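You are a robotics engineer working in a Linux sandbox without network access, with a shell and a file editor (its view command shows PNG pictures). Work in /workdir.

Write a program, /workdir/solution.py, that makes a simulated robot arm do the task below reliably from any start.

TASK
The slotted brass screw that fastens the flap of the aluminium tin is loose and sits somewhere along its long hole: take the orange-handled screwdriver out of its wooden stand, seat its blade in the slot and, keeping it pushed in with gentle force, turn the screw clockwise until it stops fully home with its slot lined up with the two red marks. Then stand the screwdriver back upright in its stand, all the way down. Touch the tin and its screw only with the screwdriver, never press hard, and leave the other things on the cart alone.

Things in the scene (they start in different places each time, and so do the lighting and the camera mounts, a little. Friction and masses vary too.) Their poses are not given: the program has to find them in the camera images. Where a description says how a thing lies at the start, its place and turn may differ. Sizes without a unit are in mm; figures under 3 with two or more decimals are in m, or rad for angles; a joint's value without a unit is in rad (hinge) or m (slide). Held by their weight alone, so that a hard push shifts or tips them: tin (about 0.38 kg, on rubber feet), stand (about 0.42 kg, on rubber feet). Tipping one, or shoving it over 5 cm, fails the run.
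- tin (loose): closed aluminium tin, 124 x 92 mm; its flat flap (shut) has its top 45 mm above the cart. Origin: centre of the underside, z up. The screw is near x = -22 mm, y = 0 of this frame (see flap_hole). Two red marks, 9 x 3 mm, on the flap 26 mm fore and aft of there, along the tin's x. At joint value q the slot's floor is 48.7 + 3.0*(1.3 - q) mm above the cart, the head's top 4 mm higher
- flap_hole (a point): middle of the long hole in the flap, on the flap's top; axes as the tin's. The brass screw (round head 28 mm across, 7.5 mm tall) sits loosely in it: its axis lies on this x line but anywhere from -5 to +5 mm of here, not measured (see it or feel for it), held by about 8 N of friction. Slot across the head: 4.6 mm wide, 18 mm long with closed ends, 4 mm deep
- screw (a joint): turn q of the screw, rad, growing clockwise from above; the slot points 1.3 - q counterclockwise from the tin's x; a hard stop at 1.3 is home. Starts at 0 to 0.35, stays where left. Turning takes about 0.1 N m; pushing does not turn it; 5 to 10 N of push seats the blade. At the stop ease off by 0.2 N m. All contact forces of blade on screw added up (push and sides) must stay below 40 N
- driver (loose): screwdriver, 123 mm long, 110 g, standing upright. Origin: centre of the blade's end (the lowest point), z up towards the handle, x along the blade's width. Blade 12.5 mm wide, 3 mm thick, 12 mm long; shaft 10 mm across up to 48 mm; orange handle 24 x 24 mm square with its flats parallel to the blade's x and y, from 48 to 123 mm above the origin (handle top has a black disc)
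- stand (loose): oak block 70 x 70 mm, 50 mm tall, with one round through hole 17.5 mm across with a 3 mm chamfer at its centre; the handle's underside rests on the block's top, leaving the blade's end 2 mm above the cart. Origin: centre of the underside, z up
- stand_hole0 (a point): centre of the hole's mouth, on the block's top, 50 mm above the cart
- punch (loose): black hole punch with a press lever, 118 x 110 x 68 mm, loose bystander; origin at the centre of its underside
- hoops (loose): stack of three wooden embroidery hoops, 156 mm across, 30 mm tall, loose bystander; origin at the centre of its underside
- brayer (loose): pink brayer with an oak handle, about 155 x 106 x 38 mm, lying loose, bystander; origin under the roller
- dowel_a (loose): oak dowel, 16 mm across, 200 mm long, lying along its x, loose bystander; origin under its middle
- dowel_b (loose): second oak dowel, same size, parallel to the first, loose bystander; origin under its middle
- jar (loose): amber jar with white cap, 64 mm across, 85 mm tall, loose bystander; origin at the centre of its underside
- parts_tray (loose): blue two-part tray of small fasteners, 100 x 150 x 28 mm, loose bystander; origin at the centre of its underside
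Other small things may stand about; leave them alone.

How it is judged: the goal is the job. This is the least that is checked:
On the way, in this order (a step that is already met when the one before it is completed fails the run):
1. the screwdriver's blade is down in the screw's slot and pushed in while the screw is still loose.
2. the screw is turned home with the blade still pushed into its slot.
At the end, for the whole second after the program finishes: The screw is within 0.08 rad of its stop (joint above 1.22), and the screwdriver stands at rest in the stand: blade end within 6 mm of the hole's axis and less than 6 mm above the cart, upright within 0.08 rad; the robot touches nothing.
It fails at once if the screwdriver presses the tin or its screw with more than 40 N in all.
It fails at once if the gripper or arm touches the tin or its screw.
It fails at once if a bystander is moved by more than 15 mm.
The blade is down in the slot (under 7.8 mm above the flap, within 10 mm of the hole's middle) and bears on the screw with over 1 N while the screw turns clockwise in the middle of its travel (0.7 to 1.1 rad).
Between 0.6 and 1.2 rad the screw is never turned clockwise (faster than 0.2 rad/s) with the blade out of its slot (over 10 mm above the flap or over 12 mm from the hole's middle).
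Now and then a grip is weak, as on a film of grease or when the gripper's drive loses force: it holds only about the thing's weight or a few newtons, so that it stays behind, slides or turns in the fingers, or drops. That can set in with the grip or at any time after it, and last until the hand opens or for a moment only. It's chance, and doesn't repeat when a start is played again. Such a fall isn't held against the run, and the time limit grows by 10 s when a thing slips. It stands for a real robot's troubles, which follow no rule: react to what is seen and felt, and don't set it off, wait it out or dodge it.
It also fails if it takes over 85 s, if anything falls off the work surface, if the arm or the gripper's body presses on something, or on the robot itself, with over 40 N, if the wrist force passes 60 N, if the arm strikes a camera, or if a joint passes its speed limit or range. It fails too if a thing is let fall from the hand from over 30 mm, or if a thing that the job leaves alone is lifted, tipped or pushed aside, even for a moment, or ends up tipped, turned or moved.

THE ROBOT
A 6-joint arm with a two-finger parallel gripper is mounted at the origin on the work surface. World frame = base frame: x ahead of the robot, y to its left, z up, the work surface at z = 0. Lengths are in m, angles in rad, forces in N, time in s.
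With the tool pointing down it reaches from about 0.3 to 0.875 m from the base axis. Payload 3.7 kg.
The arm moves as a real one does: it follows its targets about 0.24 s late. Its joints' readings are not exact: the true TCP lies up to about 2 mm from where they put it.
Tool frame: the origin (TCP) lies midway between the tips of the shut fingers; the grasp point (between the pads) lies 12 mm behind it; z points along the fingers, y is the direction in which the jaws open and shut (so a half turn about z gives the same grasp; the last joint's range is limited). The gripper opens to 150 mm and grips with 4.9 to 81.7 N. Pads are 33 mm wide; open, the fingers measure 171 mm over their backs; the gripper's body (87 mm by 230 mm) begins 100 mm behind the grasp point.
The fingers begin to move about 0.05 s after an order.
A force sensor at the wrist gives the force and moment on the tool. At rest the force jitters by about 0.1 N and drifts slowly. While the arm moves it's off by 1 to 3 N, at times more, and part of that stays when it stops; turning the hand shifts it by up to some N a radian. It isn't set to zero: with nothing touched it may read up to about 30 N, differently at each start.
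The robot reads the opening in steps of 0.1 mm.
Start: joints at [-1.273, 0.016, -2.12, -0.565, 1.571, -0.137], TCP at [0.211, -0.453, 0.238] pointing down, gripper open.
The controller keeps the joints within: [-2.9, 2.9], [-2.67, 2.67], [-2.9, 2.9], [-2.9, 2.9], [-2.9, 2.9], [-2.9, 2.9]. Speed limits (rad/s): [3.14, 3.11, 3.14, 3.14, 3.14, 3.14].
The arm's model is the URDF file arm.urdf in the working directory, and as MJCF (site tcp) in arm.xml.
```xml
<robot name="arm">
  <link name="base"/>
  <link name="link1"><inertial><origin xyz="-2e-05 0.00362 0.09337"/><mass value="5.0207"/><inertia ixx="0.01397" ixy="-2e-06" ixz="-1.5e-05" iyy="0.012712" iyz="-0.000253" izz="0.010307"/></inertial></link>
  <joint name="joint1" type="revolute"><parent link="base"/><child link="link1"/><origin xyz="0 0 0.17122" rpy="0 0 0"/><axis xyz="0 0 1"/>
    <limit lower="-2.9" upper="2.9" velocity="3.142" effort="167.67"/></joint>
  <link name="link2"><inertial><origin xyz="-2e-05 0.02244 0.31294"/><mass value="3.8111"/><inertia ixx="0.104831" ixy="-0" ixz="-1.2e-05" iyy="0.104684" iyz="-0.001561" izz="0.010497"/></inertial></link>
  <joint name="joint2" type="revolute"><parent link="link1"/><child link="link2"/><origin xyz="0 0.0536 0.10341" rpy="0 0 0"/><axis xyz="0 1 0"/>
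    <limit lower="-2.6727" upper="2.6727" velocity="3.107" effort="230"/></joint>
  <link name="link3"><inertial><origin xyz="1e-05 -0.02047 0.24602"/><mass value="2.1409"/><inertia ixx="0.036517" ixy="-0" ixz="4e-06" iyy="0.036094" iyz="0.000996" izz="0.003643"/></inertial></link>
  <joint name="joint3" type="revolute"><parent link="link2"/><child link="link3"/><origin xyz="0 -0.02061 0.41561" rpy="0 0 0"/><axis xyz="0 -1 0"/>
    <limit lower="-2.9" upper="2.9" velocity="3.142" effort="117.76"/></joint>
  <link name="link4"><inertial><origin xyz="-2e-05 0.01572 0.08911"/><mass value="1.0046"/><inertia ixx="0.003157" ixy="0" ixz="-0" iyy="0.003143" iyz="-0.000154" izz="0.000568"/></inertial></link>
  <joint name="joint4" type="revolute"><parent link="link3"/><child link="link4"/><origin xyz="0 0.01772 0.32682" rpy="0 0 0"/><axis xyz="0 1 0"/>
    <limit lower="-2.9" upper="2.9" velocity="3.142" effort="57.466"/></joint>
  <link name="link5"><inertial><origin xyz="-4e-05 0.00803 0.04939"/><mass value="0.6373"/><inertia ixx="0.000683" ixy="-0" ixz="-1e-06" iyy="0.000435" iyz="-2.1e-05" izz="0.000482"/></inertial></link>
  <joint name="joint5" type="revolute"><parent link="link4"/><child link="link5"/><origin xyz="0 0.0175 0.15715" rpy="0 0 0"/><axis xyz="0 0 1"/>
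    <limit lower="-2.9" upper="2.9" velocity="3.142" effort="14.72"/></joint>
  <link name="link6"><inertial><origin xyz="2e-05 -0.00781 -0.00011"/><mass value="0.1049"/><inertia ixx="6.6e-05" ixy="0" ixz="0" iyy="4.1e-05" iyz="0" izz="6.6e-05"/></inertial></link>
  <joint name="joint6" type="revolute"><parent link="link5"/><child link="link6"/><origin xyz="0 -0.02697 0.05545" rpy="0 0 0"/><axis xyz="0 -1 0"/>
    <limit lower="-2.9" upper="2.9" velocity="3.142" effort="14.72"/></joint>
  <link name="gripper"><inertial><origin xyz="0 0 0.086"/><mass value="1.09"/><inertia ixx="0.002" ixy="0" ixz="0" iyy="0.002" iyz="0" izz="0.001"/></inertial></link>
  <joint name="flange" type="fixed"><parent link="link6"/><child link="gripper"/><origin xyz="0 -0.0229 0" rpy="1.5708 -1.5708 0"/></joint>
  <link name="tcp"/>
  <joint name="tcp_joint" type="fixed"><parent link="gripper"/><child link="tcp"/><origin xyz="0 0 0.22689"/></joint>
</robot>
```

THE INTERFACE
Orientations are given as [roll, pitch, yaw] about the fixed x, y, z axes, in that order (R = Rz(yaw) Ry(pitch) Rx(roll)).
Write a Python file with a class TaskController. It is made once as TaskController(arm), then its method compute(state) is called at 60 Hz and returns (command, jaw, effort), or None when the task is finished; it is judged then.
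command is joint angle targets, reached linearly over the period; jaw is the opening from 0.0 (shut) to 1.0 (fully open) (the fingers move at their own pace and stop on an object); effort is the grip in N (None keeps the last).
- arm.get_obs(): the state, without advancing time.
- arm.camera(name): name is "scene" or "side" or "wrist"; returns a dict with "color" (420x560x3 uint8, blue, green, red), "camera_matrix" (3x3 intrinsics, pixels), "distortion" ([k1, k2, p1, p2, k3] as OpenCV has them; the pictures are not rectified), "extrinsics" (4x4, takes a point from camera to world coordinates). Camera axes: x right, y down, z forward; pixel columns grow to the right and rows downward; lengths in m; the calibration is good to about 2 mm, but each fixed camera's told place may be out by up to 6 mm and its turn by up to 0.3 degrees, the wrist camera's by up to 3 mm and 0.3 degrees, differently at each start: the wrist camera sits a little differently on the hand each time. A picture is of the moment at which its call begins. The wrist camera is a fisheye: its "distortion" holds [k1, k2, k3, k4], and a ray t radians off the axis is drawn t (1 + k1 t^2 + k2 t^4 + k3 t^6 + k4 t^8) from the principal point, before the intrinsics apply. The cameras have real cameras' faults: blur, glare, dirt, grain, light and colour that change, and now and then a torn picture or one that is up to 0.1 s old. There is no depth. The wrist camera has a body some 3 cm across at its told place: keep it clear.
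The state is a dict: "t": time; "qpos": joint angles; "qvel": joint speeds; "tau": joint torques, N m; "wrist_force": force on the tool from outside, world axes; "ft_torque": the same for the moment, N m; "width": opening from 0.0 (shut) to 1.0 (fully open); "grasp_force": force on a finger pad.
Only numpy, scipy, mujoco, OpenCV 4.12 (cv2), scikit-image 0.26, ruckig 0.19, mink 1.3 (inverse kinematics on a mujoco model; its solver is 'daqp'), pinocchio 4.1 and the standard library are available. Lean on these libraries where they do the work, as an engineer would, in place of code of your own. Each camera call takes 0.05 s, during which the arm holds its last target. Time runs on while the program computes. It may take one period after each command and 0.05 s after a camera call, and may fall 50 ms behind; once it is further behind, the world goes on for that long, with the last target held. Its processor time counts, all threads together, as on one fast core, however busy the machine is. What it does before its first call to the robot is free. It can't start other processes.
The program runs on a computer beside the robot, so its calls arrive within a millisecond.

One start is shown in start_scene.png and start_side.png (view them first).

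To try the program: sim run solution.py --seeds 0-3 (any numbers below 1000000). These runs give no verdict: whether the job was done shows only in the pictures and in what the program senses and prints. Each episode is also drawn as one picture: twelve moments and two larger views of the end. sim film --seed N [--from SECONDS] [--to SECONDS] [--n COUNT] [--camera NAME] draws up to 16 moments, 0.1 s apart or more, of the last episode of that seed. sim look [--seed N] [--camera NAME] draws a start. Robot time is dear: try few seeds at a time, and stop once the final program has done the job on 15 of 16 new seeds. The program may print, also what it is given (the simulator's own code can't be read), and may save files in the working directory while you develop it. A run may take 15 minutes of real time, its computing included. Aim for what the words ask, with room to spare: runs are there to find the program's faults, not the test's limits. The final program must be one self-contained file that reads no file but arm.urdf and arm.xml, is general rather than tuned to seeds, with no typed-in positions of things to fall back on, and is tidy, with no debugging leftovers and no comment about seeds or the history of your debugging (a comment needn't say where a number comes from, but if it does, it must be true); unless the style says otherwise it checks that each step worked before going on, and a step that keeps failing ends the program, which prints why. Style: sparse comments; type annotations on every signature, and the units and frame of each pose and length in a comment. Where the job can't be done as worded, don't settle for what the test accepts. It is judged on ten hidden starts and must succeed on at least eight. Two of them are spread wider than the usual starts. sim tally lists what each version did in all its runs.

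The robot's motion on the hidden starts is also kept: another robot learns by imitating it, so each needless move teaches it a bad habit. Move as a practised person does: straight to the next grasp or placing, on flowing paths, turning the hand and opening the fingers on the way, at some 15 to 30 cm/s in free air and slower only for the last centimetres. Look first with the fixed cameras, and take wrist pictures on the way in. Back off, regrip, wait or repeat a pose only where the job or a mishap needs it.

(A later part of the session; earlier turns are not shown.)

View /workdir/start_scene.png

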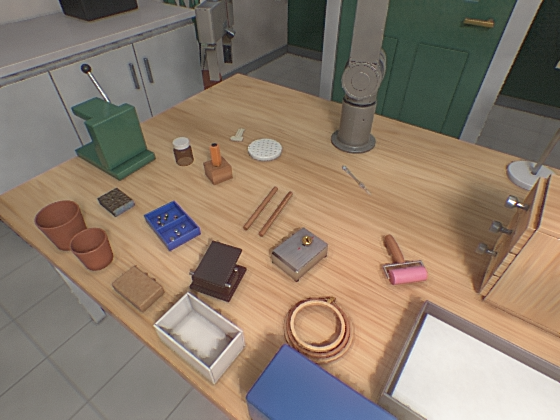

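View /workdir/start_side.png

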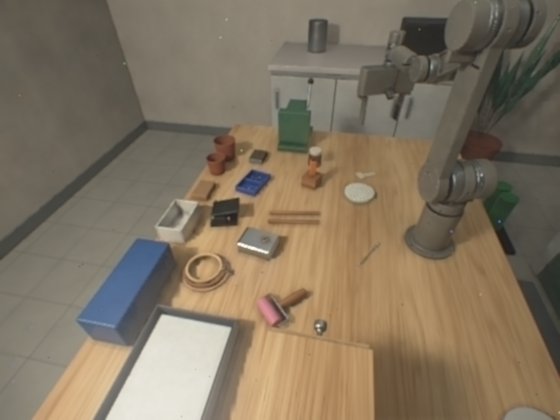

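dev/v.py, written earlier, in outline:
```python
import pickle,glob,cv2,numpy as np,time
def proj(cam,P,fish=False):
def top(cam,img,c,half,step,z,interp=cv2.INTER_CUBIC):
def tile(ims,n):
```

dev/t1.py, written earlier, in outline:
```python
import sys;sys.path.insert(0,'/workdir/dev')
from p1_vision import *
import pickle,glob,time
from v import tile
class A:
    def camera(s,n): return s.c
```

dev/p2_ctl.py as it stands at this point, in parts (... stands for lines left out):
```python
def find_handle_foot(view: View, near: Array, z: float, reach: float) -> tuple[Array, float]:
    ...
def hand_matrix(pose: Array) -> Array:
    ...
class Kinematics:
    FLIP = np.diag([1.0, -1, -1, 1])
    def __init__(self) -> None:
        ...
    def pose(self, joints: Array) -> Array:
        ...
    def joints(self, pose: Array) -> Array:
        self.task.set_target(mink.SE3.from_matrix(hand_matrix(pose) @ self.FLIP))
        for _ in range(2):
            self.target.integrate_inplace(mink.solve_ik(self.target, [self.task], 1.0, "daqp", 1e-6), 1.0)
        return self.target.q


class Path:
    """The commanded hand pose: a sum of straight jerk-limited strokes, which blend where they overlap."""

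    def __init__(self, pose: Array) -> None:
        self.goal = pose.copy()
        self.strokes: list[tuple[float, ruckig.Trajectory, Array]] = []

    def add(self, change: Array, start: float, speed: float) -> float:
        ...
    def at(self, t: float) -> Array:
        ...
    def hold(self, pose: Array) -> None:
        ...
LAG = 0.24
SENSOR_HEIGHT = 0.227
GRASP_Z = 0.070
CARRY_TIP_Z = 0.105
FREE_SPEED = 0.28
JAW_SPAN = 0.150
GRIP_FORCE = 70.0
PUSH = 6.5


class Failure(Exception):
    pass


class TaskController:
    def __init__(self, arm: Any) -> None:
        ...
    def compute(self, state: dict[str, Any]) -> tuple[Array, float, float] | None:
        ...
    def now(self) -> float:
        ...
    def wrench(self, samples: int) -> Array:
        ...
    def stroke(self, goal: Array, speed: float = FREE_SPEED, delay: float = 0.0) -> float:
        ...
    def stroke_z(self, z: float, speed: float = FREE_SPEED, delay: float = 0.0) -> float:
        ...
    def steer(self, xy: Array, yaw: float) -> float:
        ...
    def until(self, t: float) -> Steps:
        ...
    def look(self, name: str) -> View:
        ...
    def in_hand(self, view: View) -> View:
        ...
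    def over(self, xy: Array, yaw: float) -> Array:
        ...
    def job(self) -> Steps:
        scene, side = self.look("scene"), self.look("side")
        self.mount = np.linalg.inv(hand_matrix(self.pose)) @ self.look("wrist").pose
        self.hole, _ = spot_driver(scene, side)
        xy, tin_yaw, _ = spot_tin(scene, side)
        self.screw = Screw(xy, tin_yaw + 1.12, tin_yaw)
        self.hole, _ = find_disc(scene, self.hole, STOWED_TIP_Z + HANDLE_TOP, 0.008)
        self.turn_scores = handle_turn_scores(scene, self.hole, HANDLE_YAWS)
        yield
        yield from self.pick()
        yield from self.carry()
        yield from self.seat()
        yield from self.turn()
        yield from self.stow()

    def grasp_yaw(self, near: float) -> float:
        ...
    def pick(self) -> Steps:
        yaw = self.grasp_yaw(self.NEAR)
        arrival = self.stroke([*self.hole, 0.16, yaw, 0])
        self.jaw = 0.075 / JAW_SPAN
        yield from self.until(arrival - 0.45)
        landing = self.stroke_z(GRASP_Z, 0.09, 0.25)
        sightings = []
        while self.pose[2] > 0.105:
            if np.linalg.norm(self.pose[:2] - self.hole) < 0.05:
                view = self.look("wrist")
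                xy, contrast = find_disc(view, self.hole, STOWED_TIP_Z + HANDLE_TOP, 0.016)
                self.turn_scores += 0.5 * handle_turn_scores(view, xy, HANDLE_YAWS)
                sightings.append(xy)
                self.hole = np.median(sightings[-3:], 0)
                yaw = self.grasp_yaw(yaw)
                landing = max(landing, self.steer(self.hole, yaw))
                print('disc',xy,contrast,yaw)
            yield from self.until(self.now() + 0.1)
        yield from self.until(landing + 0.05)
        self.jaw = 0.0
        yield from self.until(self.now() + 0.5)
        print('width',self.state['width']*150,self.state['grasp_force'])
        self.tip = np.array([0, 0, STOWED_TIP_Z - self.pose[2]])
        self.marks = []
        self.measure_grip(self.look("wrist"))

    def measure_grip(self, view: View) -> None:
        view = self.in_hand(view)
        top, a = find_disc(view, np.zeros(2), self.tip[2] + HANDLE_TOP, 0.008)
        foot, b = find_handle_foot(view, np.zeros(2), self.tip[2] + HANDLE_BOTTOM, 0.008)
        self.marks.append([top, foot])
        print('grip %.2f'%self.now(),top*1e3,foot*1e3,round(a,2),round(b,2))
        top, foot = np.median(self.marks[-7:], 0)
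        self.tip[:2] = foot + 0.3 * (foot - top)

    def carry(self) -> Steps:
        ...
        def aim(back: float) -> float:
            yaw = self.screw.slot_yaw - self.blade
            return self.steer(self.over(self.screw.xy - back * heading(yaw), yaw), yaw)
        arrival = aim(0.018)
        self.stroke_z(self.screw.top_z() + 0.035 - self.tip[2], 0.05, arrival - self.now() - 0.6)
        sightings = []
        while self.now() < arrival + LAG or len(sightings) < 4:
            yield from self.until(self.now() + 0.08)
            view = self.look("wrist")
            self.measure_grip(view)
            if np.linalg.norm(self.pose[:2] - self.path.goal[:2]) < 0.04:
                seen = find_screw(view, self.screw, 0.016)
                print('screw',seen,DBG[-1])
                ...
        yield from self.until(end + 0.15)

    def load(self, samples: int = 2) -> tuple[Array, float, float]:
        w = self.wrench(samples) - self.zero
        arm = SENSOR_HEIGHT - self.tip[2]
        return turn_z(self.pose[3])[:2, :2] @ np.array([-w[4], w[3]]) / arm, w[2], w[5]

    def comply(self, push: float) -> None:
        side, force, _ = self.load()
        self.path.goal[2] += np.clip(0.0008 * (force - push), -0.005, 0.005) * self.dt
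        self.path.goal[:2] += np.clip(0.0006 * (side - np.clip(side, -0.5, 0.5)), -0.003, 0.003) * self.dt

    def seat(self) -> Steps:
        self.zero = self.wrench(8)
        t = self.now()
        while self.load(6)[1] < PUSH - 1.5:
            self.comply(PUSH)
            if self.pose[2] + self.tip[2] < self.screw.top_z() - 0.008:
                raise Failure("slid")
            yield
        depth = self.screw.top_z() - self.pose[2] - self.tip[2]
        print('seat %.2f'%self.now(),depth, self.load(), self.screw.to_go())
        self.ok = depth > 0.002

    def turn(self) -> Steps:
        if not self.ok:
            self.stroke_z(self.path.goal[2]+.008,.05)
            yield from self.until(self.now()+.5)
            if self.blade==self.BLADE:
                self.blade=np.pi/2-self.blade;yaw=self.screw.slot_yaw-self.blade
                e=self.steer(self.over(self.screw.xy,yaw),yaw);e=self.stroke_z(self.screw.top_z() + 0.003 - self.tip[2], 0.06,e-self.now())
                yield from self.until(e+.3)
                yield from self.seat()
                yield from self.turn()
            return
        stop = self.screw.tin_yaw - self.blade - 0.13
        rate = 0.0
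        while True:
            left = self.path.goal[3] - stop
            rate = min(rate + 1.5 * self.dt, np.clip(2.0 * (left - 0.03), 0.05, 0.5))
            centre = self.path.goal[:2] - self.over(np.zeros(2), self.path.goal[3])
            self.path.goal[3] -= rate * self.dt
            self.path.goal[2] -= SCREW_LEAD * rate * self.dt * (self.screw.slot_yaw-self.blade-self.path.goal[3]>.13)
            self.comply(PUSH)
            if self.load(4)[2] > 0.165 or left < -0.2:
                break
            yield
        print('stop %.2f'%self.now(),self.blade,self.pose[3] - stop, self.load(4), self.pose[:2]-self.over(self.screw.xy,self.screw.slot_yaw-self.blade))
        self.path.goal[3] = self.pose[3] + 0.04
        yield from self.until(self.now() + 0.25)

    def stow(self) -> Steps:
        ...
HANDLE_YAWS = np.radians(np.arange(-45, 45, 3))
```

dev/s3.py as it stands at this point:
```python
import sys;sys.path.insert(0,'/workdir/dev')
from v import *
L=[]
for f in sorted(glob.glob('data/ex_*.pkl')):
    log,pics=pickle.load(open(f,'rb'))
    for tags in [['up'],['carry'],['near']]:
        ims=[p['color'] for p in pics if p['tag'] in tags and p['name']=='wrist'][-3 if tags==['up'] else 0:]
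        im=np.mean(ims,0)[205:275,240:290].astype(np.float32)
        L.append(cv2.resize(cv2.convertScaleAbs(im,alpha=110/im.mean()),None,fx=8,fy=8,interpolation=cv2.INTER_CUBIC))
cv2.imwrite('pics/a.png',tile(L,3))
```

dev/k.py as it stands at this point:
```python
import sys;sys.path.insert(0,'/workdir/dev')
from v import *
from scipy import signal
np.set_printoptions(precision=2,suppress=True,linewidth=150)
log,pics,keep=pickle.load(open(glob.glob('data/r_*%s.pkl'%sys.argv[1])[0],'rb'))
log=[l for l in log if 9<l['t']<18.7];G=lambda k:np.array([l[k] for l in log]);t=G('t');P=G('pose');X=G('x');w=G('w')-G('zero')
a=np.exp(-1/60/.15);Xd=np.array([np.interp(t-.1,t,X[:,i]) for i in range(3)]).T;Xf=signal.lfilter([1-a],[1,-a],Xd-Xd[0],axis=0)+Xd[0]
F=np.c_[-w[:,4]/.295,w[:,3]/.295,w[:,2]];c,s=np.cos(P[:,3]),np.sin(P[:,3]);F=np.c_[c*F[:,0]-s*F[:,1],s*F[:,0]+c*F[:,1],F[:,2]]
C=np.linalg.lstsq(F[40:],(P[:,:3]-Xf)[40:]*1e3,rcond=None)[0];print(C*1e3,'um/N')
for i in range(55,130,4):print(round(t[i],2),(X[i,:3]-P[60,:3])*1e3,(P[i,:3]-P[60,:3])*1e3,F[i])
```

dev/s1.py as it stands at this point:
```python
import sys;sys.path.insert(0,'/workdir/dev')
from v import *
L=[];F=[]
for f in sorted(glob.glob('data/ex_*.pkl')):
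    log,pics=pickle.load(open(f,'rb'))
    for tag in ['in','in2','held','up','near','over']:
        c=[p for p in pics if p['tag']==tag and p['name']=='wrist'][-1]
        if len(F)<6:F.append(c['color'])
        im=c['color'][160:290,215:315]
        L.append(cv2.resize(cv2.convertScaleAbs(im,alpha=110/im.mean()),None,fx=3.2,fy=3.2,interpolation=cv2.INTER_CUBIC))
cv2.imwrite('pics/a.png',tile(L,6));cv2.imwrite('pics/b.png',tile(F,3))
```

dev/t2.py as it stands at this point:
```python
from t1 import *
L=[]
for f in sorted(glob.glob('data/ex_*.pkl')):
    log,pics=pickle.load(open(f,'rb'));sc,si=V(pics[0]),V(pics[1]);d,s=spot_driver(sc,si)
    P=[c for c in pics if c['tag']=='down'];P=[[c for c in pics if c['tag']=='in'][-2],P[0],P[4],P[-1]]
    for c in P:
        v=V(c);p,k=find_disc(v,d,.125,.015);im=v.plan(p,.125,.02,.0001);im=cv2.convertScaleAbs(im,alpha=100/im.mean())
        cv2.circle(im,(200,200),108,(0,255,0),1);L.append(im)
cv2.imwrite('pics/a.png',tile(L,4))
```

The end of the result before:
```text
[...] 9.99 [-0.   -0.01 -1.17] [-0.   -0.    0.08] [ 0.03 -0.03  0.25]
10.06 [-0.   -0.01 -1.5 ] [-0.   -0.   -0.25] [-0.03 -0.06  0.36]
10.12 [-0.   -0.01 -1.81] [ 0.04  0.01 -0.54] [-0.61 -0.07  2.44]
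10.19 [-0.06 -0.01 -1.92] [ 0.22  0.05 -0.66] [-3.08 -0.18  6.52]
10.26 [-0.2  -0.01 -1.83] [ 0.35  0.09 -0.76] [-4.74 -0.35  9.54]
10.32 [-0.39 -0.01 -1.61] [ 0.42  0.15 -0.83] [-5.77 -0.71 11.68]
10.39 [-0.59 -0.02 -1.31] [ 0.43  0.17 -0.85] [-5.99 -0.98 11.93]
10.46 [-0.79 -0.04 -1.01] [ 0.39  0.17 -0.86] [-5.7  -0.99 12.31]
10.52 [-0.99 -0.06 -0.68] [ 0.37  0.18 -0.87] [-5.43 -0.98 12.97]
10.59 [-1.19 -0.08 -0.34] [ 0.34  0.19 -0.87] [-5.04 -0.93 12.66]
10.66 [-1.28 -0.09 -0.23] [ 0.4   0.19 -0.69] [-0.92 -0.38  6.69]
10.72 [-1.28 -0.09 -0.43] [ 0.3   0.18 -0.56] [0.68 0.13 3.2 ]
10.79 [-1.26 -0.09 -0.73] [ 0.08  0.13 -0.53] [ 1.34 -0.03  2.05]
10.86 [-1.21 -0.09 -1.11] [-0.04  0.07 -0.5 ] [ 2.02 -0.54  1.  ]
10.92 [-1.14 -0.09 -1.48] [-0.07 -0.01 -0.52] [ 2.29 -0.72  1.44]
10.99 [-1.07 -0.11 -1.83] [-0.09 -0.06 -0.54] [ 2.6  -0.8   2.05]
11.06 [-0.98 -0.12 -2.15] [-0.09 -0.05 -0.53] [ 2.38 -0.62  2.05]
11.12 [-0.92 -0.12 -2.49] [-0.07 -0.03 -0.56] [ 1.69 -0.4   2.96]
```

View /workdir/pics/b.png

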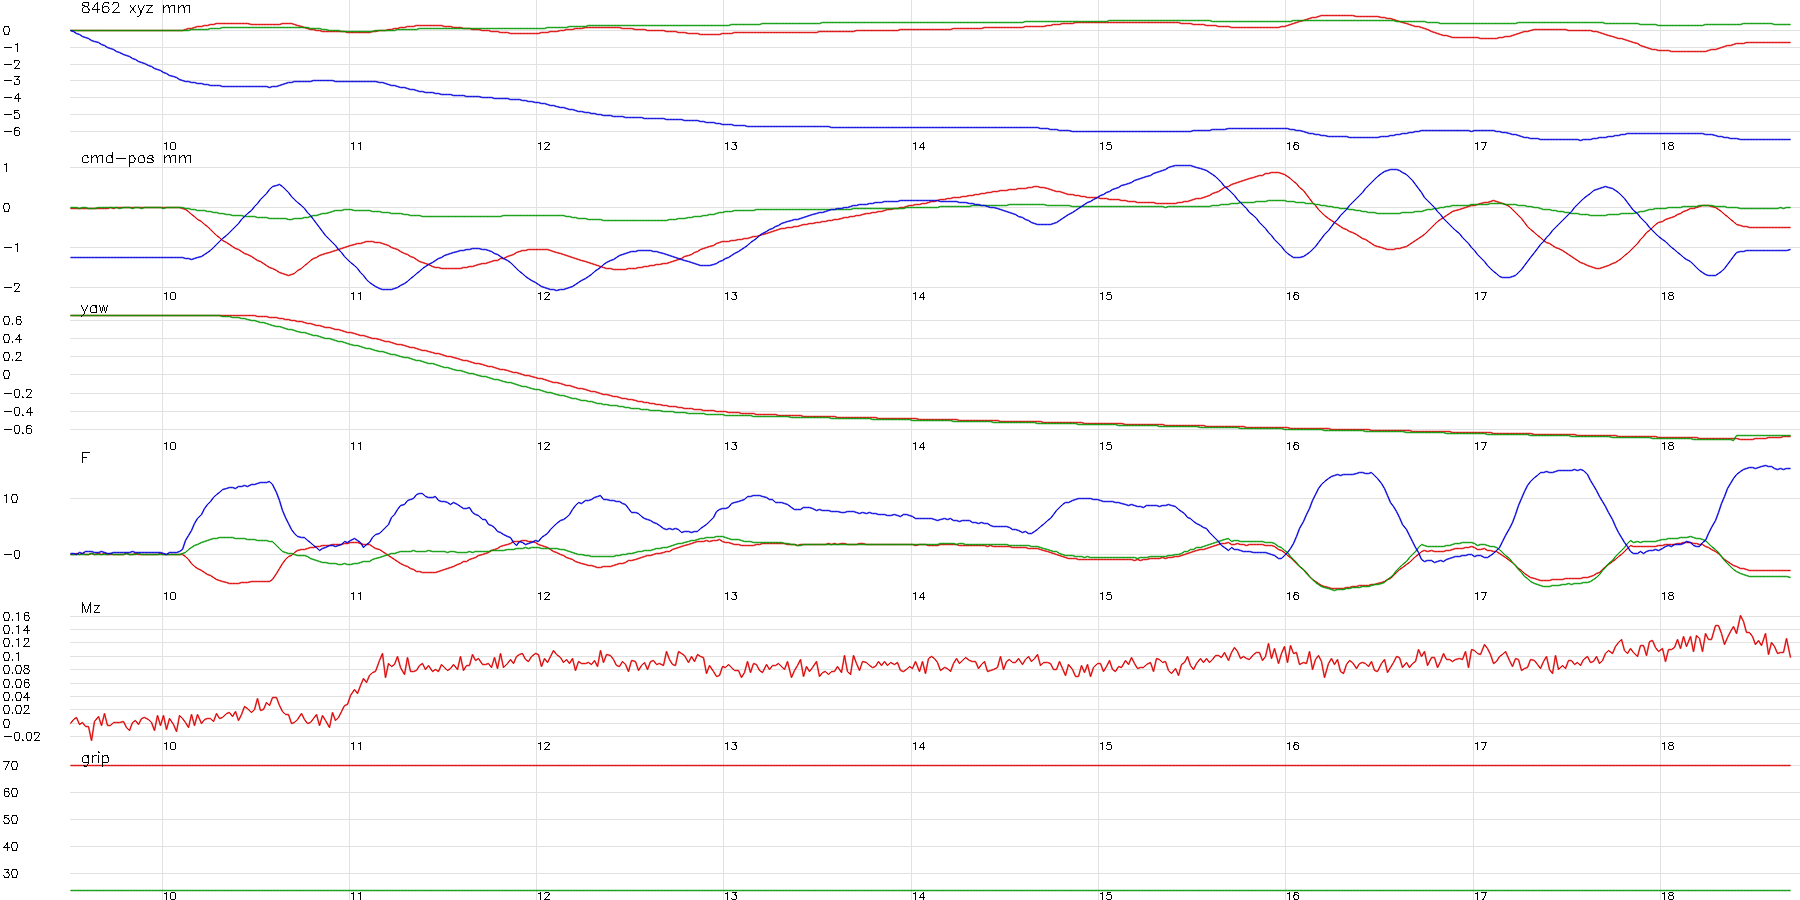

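```bash
cd /workdir; python3 - <<'E'
s=open('dev/p2_ctl.py').read()
a=s.index("    def comply(");b=s.index("    def turn(")
s=s[:a]+'''    def comply(self, push: float) -> None:
        side, force, _ = self.load()
        self.path.goal[2] += np.clip(0.00018 * (force - push), -0.005, 0.005) * self.dt
        self.path.goal[:2] += np.clip(0.0003 * (side - np.clip(side, -0.5, 0.5)), -0.003, 0.003) * self.dt

    def seat(self) -> Steps:
        self.zero = self.wrench(8)
        while self.load(2)[1] < 2.0:
            depth = self.screw.top_z() - self.pose[2] - self.tip[2]
            self.path.goal[2] -= (0.007 if depth < 0.001 else 0.004) * self.dt
            if depth > 0.008:
                raise Failure("slid")
            yield
        self.path.goal[2] = self.pose[2] - 0.0004
        t=self.now()
        while self.now()<t+.2:
            self.comply(PUSH)
            yield
        depth = self.screw.top_z() - self.pose[2] - self.tip[2]
        print('seat %.2f'%self.now(),depth, self.load(), self.screw.to_go())
        self.ok = depth > 0.002

'''+s[b:]
s=s.replace("self.blade - 0.13\n","self.blade - 0.26\n").replace("np.clip(2.0 * (left - 0.03), 0.05, 0.5)","np.clip(2.5 * left, 0.15, 0.7)").replace("self.path.goal[3]>.13","self.path.goal[3]>.24) * (left > 0")
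s=s.replace("            if self.load(4)[2] > 0.165 or left < -0.2:\n","            if left>0.1 and left<0.5: base.append(self.load(1)[2])\n            if (left<.1 and self.load(5)[2] > np.median(base)+.04) or left < -0.25:\n").replace("        rate = 0.0\n","        rate = 0.0;base=[]\n").replace("self.load(4), self.pose","np.median(base),self.load(4), self.pose")
s=s.replace("print('disc',xy,contrast,yaw)","pass").replace("print('screw',seen,DBG[-1])","pass").replace("        print('grip %.2f'","        if len(self.marks)%4==1: print('grip %.2f'").replace("PUSH = 6.5","PUSH = 6.0")
s=s.replace("        self.hole, _ = spot_driver","        self.NEAR=-1.3*(int(scene.pose[0,3]*1e4)%2);self.BLADE=float(np.pi/2*(self.NEAR<0));print('near',self.NEAR)\n        self.hole, _ = spot_driver").replace("        self.tip = np.array([0, 0,","        print('graspyaw',yaw)\n        self.tip = np.array([0, 0,")
open('dev/p2_ctl.py','w').write(s)
E
cat dev/p1_vision.py dev/p2_ctl.py dev/p3_log.py > dev/run.py; sim run dev/run.py --seeds 1-10 | sed 's/np.float64//g'
```

```text
seed 1: stopped at 18.79 s: the force at the wrist passed 60 N (18.79 s, 0.12 s of it while the program computed)
  peaks (forces smoothed over 0.04 s; joint_speed as a share of its limit): {'wrist_N': 61.64, 'joint_speed': 0.54}
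  printed:
    near -1.3
    width 23.736000000000004 69.89576043561101
    graspyaw -1.6231562043547265
    grip 5.62 [-0.8  2. ] [-1.8  1.8] 1.14 0.15
    grip 7.07 [-0.8  2. ] [-0.6 -0.3] 1.07 0.09
    grip 7.87 [-0.4  2. ] [-0.6  1.5] 0.9 0.14
    grip 8.60 [-0.4  2. ] [-0.3  1.5] 0.97 0.21
    seat 10.88 0.0005314373718183774 (array([-2.4668,  1.0494]), (6.891139064253791), (0.007597359299673881)) 1.3342162278077814
    seat 14.85 0.00041560386216751843 (array([-4.4247,  1.5459]), (9.311660269123387), (0.015531290460685368)) 1.3342162278077814
seed 2: ran (20.37 s, 0.16 s of it while the program computed)
  peaks (forces smoothed over 0.04 s; joint_speed as a share of its limit): {'wrist_N': 10.78, 'joint_speed': 0.22}
  printed:
    near -0.0
    width 23.736000000000004 69.98963713645935
    graspyaw -0.15707963267948966
    grip 4.42 [-0.8 -0.8] [-1.8 -1.2] 0.67 0.11
    grip 5.88 [-0.8 -0.8] [-1.5 -1.2] 0.51 0.05
    grip 6.67 [-0.4 -0.8] [-0.9 -1.5] 0.86 0.1
    grip 7.28 [-0.4 -0.8] [-0.9 -0.9] 0.96 0.15
    seat 9.84 0.004094939896554614 (array([-2.6184,  0.03  ]), (4.911443183929769), (-0.007877679451332999)) 1.1653080271460796
    stop 13.09 0.0 -0.022349484450233326 0.10709741193074748 (array([0.5222, 1.0373]), (6.57532985620945), (0.15375105785125856)) [0.0001 0.0002]
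    LOG 9911114534
seed 3: ran (25.97 s, 0.23 s of it while the program computed)
  peaks (forces smoothed over 0.04 s; joint_speed as a share of its limit): {'wrist_N': 10.06, 'joint_speed': 0.41}
  printed:
    near -0.0
    width 23.736000000000004 69.99897122383118
    graspyaw 0.837758040957278
    grip 5.23 [ 0.4 -0.4] [-0.6 -0.3] 1.43 0.17
    grip 6.67 [ 0.4 -0.4] [-0.3 -0.6] 1.25 0.15
    grip 7.47 [ 0.  -0.4] [-0.3 -0.6] 1.27 0.16
    grip 8.07 [ 0.4 -0.4] [-0.3 -0.6] 1.53 0.21
    seat 10.02 -0.00012402715266635056 (array([-3.5345,  1.7805]), (7.630063548898784), (0.00812999358264823)) 0.8976689234644546
    seat 14.57 0.003608562500714396 (array([-2.4243,  1.3594]), (5.603409065581973), (0.009645552955976565)) 0.8976689234644546
    stop 18.55 1.5707963267948966 -0.1890881237830273 0.10149815276320798 (array([ 0.871 , -1.5657]), (7.538136564261462), (0.1438136547994977)) [ 0.0002 -0.0004]
    LOG 9911094298
seed 4: ran (19.9 s, 0.17 s of it while the program computed)
  peaks (forces smoothed over 0.04 s; joint_speed as a share of its limit): {'wrist_N': 9.79, 'joint_speed': 0.41}
  printed:
    near -0.0
    width 23.736000000000004 70.00023365020752
    graspyaw 0.10471975511965981
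    grip 4.53 [ 0.  -0.4] [-1.2  0. ] 1.86 0.12
    grip 5.97 [-0.4 -0.4] [-0.9  0. ] 1.54 0.1
    grip 6.71 [ 0.  -0.8] [-0.3  1.8] 1.56 0.14
    seat 8.86 0.0004021660338229538 (array([-2.3443, -0.2435]), (5.579862908966127), (0.0004038882798468278)) 0.9551321245651707
    seat 12.81 0.00026977163185576414 (array([-4.2063, -0.6803]), (8.057846921280257), (0.0072392157401399634)) 0.9551321245651707
    LOG 9911160557
seed 5: ran (22.1 s, 0.18 s of it while the program computed)
  peaks (forces smoothed over 0.04 s; joint_speed as a share of its limit): {'wrist_N': 10.77, 'joint_speed': 0.56}
  printed:
    near -0.0
    width 23.736000000000004 69.96019005775452
    graspyaw -0.4188790204786391
    grip 5.22 [-0.4 -1.2] [-1.2 -0.9] 1.41 0.2
    grip 6.67 [-0.4 -1.2] [-0.9 -0.9] 1.48 0.16
    grip 7.47 [-0.4 -1.6] [-0.3 -0.3] 1.32 0.22
    grip 8.07 [-0.4 -1.6] [-0.6 -1.2] 1.7 0.22
    seat 10.57 0.0037817540875380307 (array([-3.4176,  1.0863]), (6.86605190535086), (-0.01475451510428849)) 1.008208124468716
    stop 14.88 0.0 -0.2139150696476051 -0.11790556659710394 (array([ 0.6203, -3.3952]), (7.059986954478614), (-0.19260957697462394)) [ 0.0006 -0.0043]
    LOG 9942403874
seed 6: stopped at 15.80 s: the force at the wrist passed 60 N (15.8 s, 0.1 s of it while the program computed)
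  peaks (forces smoothed over 0.04 s; joint_speed as a share of its limit): {'wrist_N': 60.11, 'joint_speed': 0.41}
  printed:
    near -0.0
    width 23.736000000000004 69.96906638145447
    graspyaw -0.6283185307179586
    grip 4.58 [-0.8 -1.2] [-1.2 -0.9] 0.95 0.13
    grip 6.03 [ 8.  -3.2] [ 3.  -2.1] 0.45 0.1
    grip 6.83 [ 6.8 -2.4] [-2.1 -1.5] 0.48 0.07
    grip 7.50 [ 6.4 -2.4] [ 3.9 -1.8] 0.78 0.13
    seat 8.82 -0.014732686041446064 (array([14.7815, -0.571 ]), (-27.9018626181446), (0.1492456382479571)) 1.0247964163590626
    seat 12.57 -0.014189208228577943 (array([17.1018,  3.2645]), (-32.06221429710804), (-0.1348932838803138)) 1.0247964163590626
seed 7: ran (22.48 s, 0.2 s of it while the program computed)
  peaks (forces smoothed over 0.04 s; joint_speed as a share of its limit): {'wrist_N': 10.5, 'joint_speed': 0.51}
  printed:
    near -0.0
    width 23.736000000000004 69.98093247413635
    graspyaw -0.4188790204786392
    grip 5.36 [-0.4  0.8] [-0.6  0. ] 1.16 0.16
    grip 6.81 [-0.4  0.8] [-0.9  0.9] 1.09 0.08
    grip 7.61 [-0.4  0.8] [-0.6  0. ] 1.25 0.12
    grip 8.34 [-0.4  0.4] [-0.6  0.6] 0.98 0.17
    seat 11.26 0.003923158218390135 (array([-2.9838,  1.4387]), (6.2966513734423994), (0.005734306050322387)) 1.1163964753619136
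    stop 14.81 0.0 -0.0777427237263385 0.031501731014653075 (array([1.3168, 0.5164]), (6.506571384885568), (0.07491068441673812)) [0.     0.0007]
    LOG 9944597945
seed 8: ran (20.96 s, 0.14 s of it while the program computed)
  peaks (forces smoothed over 0.04 s; joint_speed as a share of its limit): {'wrist_N': 7.05, 'joint_speed': 0.3}
  printed:
    near -0.0
    width 23.736000000000004 69.9862003326416
    graspyaw -0.5235987755982988
    grip 4.44 [0.  0.8] [-0.6  0.3] 1.2 0.14
    grip 5.88 [0.  0.8] [-0.6  0. ] 1.17 0.11
    grip 6.67 [-0.4  0.8] [-0.3  0.3] 0.94 0.1
    grip 7.34 [-0.4  0.8] [-0.6  0. ] 0.86 0.17
    seat 10.19 0.0041022475576805995 (array([-2.9696, -0.2013]), (5.581697717909851), (0.008536870789759517)) 1.0261831960297219
    stop 13.54 0.0 -0.06659943675117241 0.054307284669420544 (array([ 0.7714, -1.3382]), (7.601103313350446), (0.09879092397125694)) [0.0003 0.0001]
    LOG 9950113398
seed 9: ran (22.64 s, 0.16 s of it while the program computed)
  peaks (forces smoothed over 0.04 s; joint_speed as a share of its limit): {'wrist_N': 7.06, 'joint_speed': 0.49}
  printed:
    near -1.3
    width 23.736000000000004 69.92175936698914
    graspyaw -1.6231562043547267
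    grip 5.30 [ 0. -2.] [ 0.  -1.8] 0.62 0.09
    grip 6.75 [-0.4 -1.6] [-0.9 -1.5] 0.59 0.07
    grip 7.55 [-0.8 -1.2] [-0.6 -1.5] 0.88 0.1
    grip 8.28 [-0.8 -1.6] [ 0.3 -1.8] 0.84 0.07
    seat 10.57 0.0012076629657244153 (array([-0.1563,  0.1544]), (3.334769090318998), (0.007015281824684125)) 0.9630860135467464
    seat 14.70 0.0018082503614564038 (array([-1.3677,  0.5181]), (3.567920187753538), (-0.002005537666018291)) 0.9630860135467464
    LOG 9973861317
seed 10: ran (19.77 s, 0.17 s of it while the program computed)
  peaks (forces smoothed over 0.04 s; joint_speed as a share of its limit): {'wrist_N': 7.98, 'joint_speed': 0.22}
  printed:
    near -1.3
    width 23.736000000000004 69.96638417243958
    graspyaw -1.361356816555577
    grip 4.49 [0.4 1.2] [-0.6  0.9] 1.17 0.12
    grip 5.94 [0.4 1.6] [-0.6  0.6] 0.97 0.12
    grip 6.74 [0.4 1.6] [-0.6  0.9] 1.0 0.13
    grip 7.41 [0.  1.6] [-0.6  1.2] 1.33 0.13
    seat 10.14 0.003634902423101896 (array([-3.6775, -0.6133]), (7.038731391057119), (0.0047026329697354985)) 1.0142800602450972
    stop 12.19 1.5707963267948966 0.195126681450152 0.1063508720716003 (array([ 0.8322, -1.5089]), (5.052973422549618), (0.15464170192079746)) [ 0.0009 -0.0001]
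    LOG 9979607382
seed 1 drawn, picture: /workdir/pics/film_39_1.png
seed 2 drawn, picture: /workdir/pics/film_39_2.png
seed 3 drawn, picture: /workdir/pics/film_39_3.png
seed 4 drawn, picture: /workdir/pics/film_39_4.png
seed 5 drawn, picture: /workdir/pics/film_39_5.png
seed 6 drawn, picture: /workdir/pics/film_39_6.png
seed 7 drawn, picture: /workdir/pics/film_39_7.png
seed 8 drawn, picture: /workdir/pics/film_39_8.png
seed 9 drawn, picture: /workdir/pics/film_39_9.png
seed 10 drawn, picture: /workdir/pics/film_39_10.png
10 run
```

```bash
cd /workdir; cat > dev/pl2.py <<'E'
import sys;sys.path.insert(0,'/workdir/dev')
from v import *
F=[]
for a in sys.argv[1:]:
    log,pics,keep=pickle.load(open(glob.glob('data/r_*%s.pkl'%a)[0],'rb'))
    G=lambda k:np.array([l[k] for l in log]);t=G('t');P=G('pose');X=G('x');w=G('w');w=w-w[0]
    F.append(plot(t,[(a+' Mz, yaw/10, -tau6/3',np.c_[w[:,5],P[:,3]/10,-G('tau')[:,5]/3]),('F',np.c_[-w[:,4]/.295,w[:,3]/.295,w[:,2]])],h=140))
cv2.imwrite('pics/b.png',np.vstack(F))
E
python3 dev/pl2.py 4534 4298 3874 7945 3398 7382
cat > dev/t3.py <<'E'
from t1 import *
exec(open('dev/p2_ctl.py').read().split('class Path')[0])
K=Kinematics();L=[]
for f in sorted(glob.glob('data/r_*.pkl')):
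    log,pics,keep=pickle.load(open(f,'rb'));P=[c for c in pics if c['tag']=='carry' and c['name']=='wrist']
    ims=[]
    for c in P:
        v=V(c);v.pose=keep['mount'];im=v.plan(np.array([.004,0]),keep['tip'][2]+.048,.022,.0002);ims.append(im*100/im.mean())
    for im in (ims[1],ims[-1],np.median(ims,0)):
        im=np.clip(im,0,255).astype(np.uint8);cv2.putText(im,f[-8:-4],(2,14),0,.5,(0,255,0));L.append(im)
cv2.imwrite('pics/a.png',tile(L,9))
E
python3 dev/t3.py; sim film --seed 1 --from 14 --to 18.8 --n 8 --camera side;  sim film --seed 6 --from 4.5 --to 8 --n 12 --camera wrist
```

View /workdir/pics/b.png

View /workdir/pics/a.png

View /workdir/pics/film_39_1.png

```text
picture: /workdir/pics/part_0_1.png
picture: /workdir/pics/part_1_6.png
Traceback (most recent call last):
  File "/workdir/dev/t3.py", line 9, in <module>
    for im in (ims[1],ims[-1],np.median(ims,0)):
               ~~~^^^
IndexError: list index out of range
```

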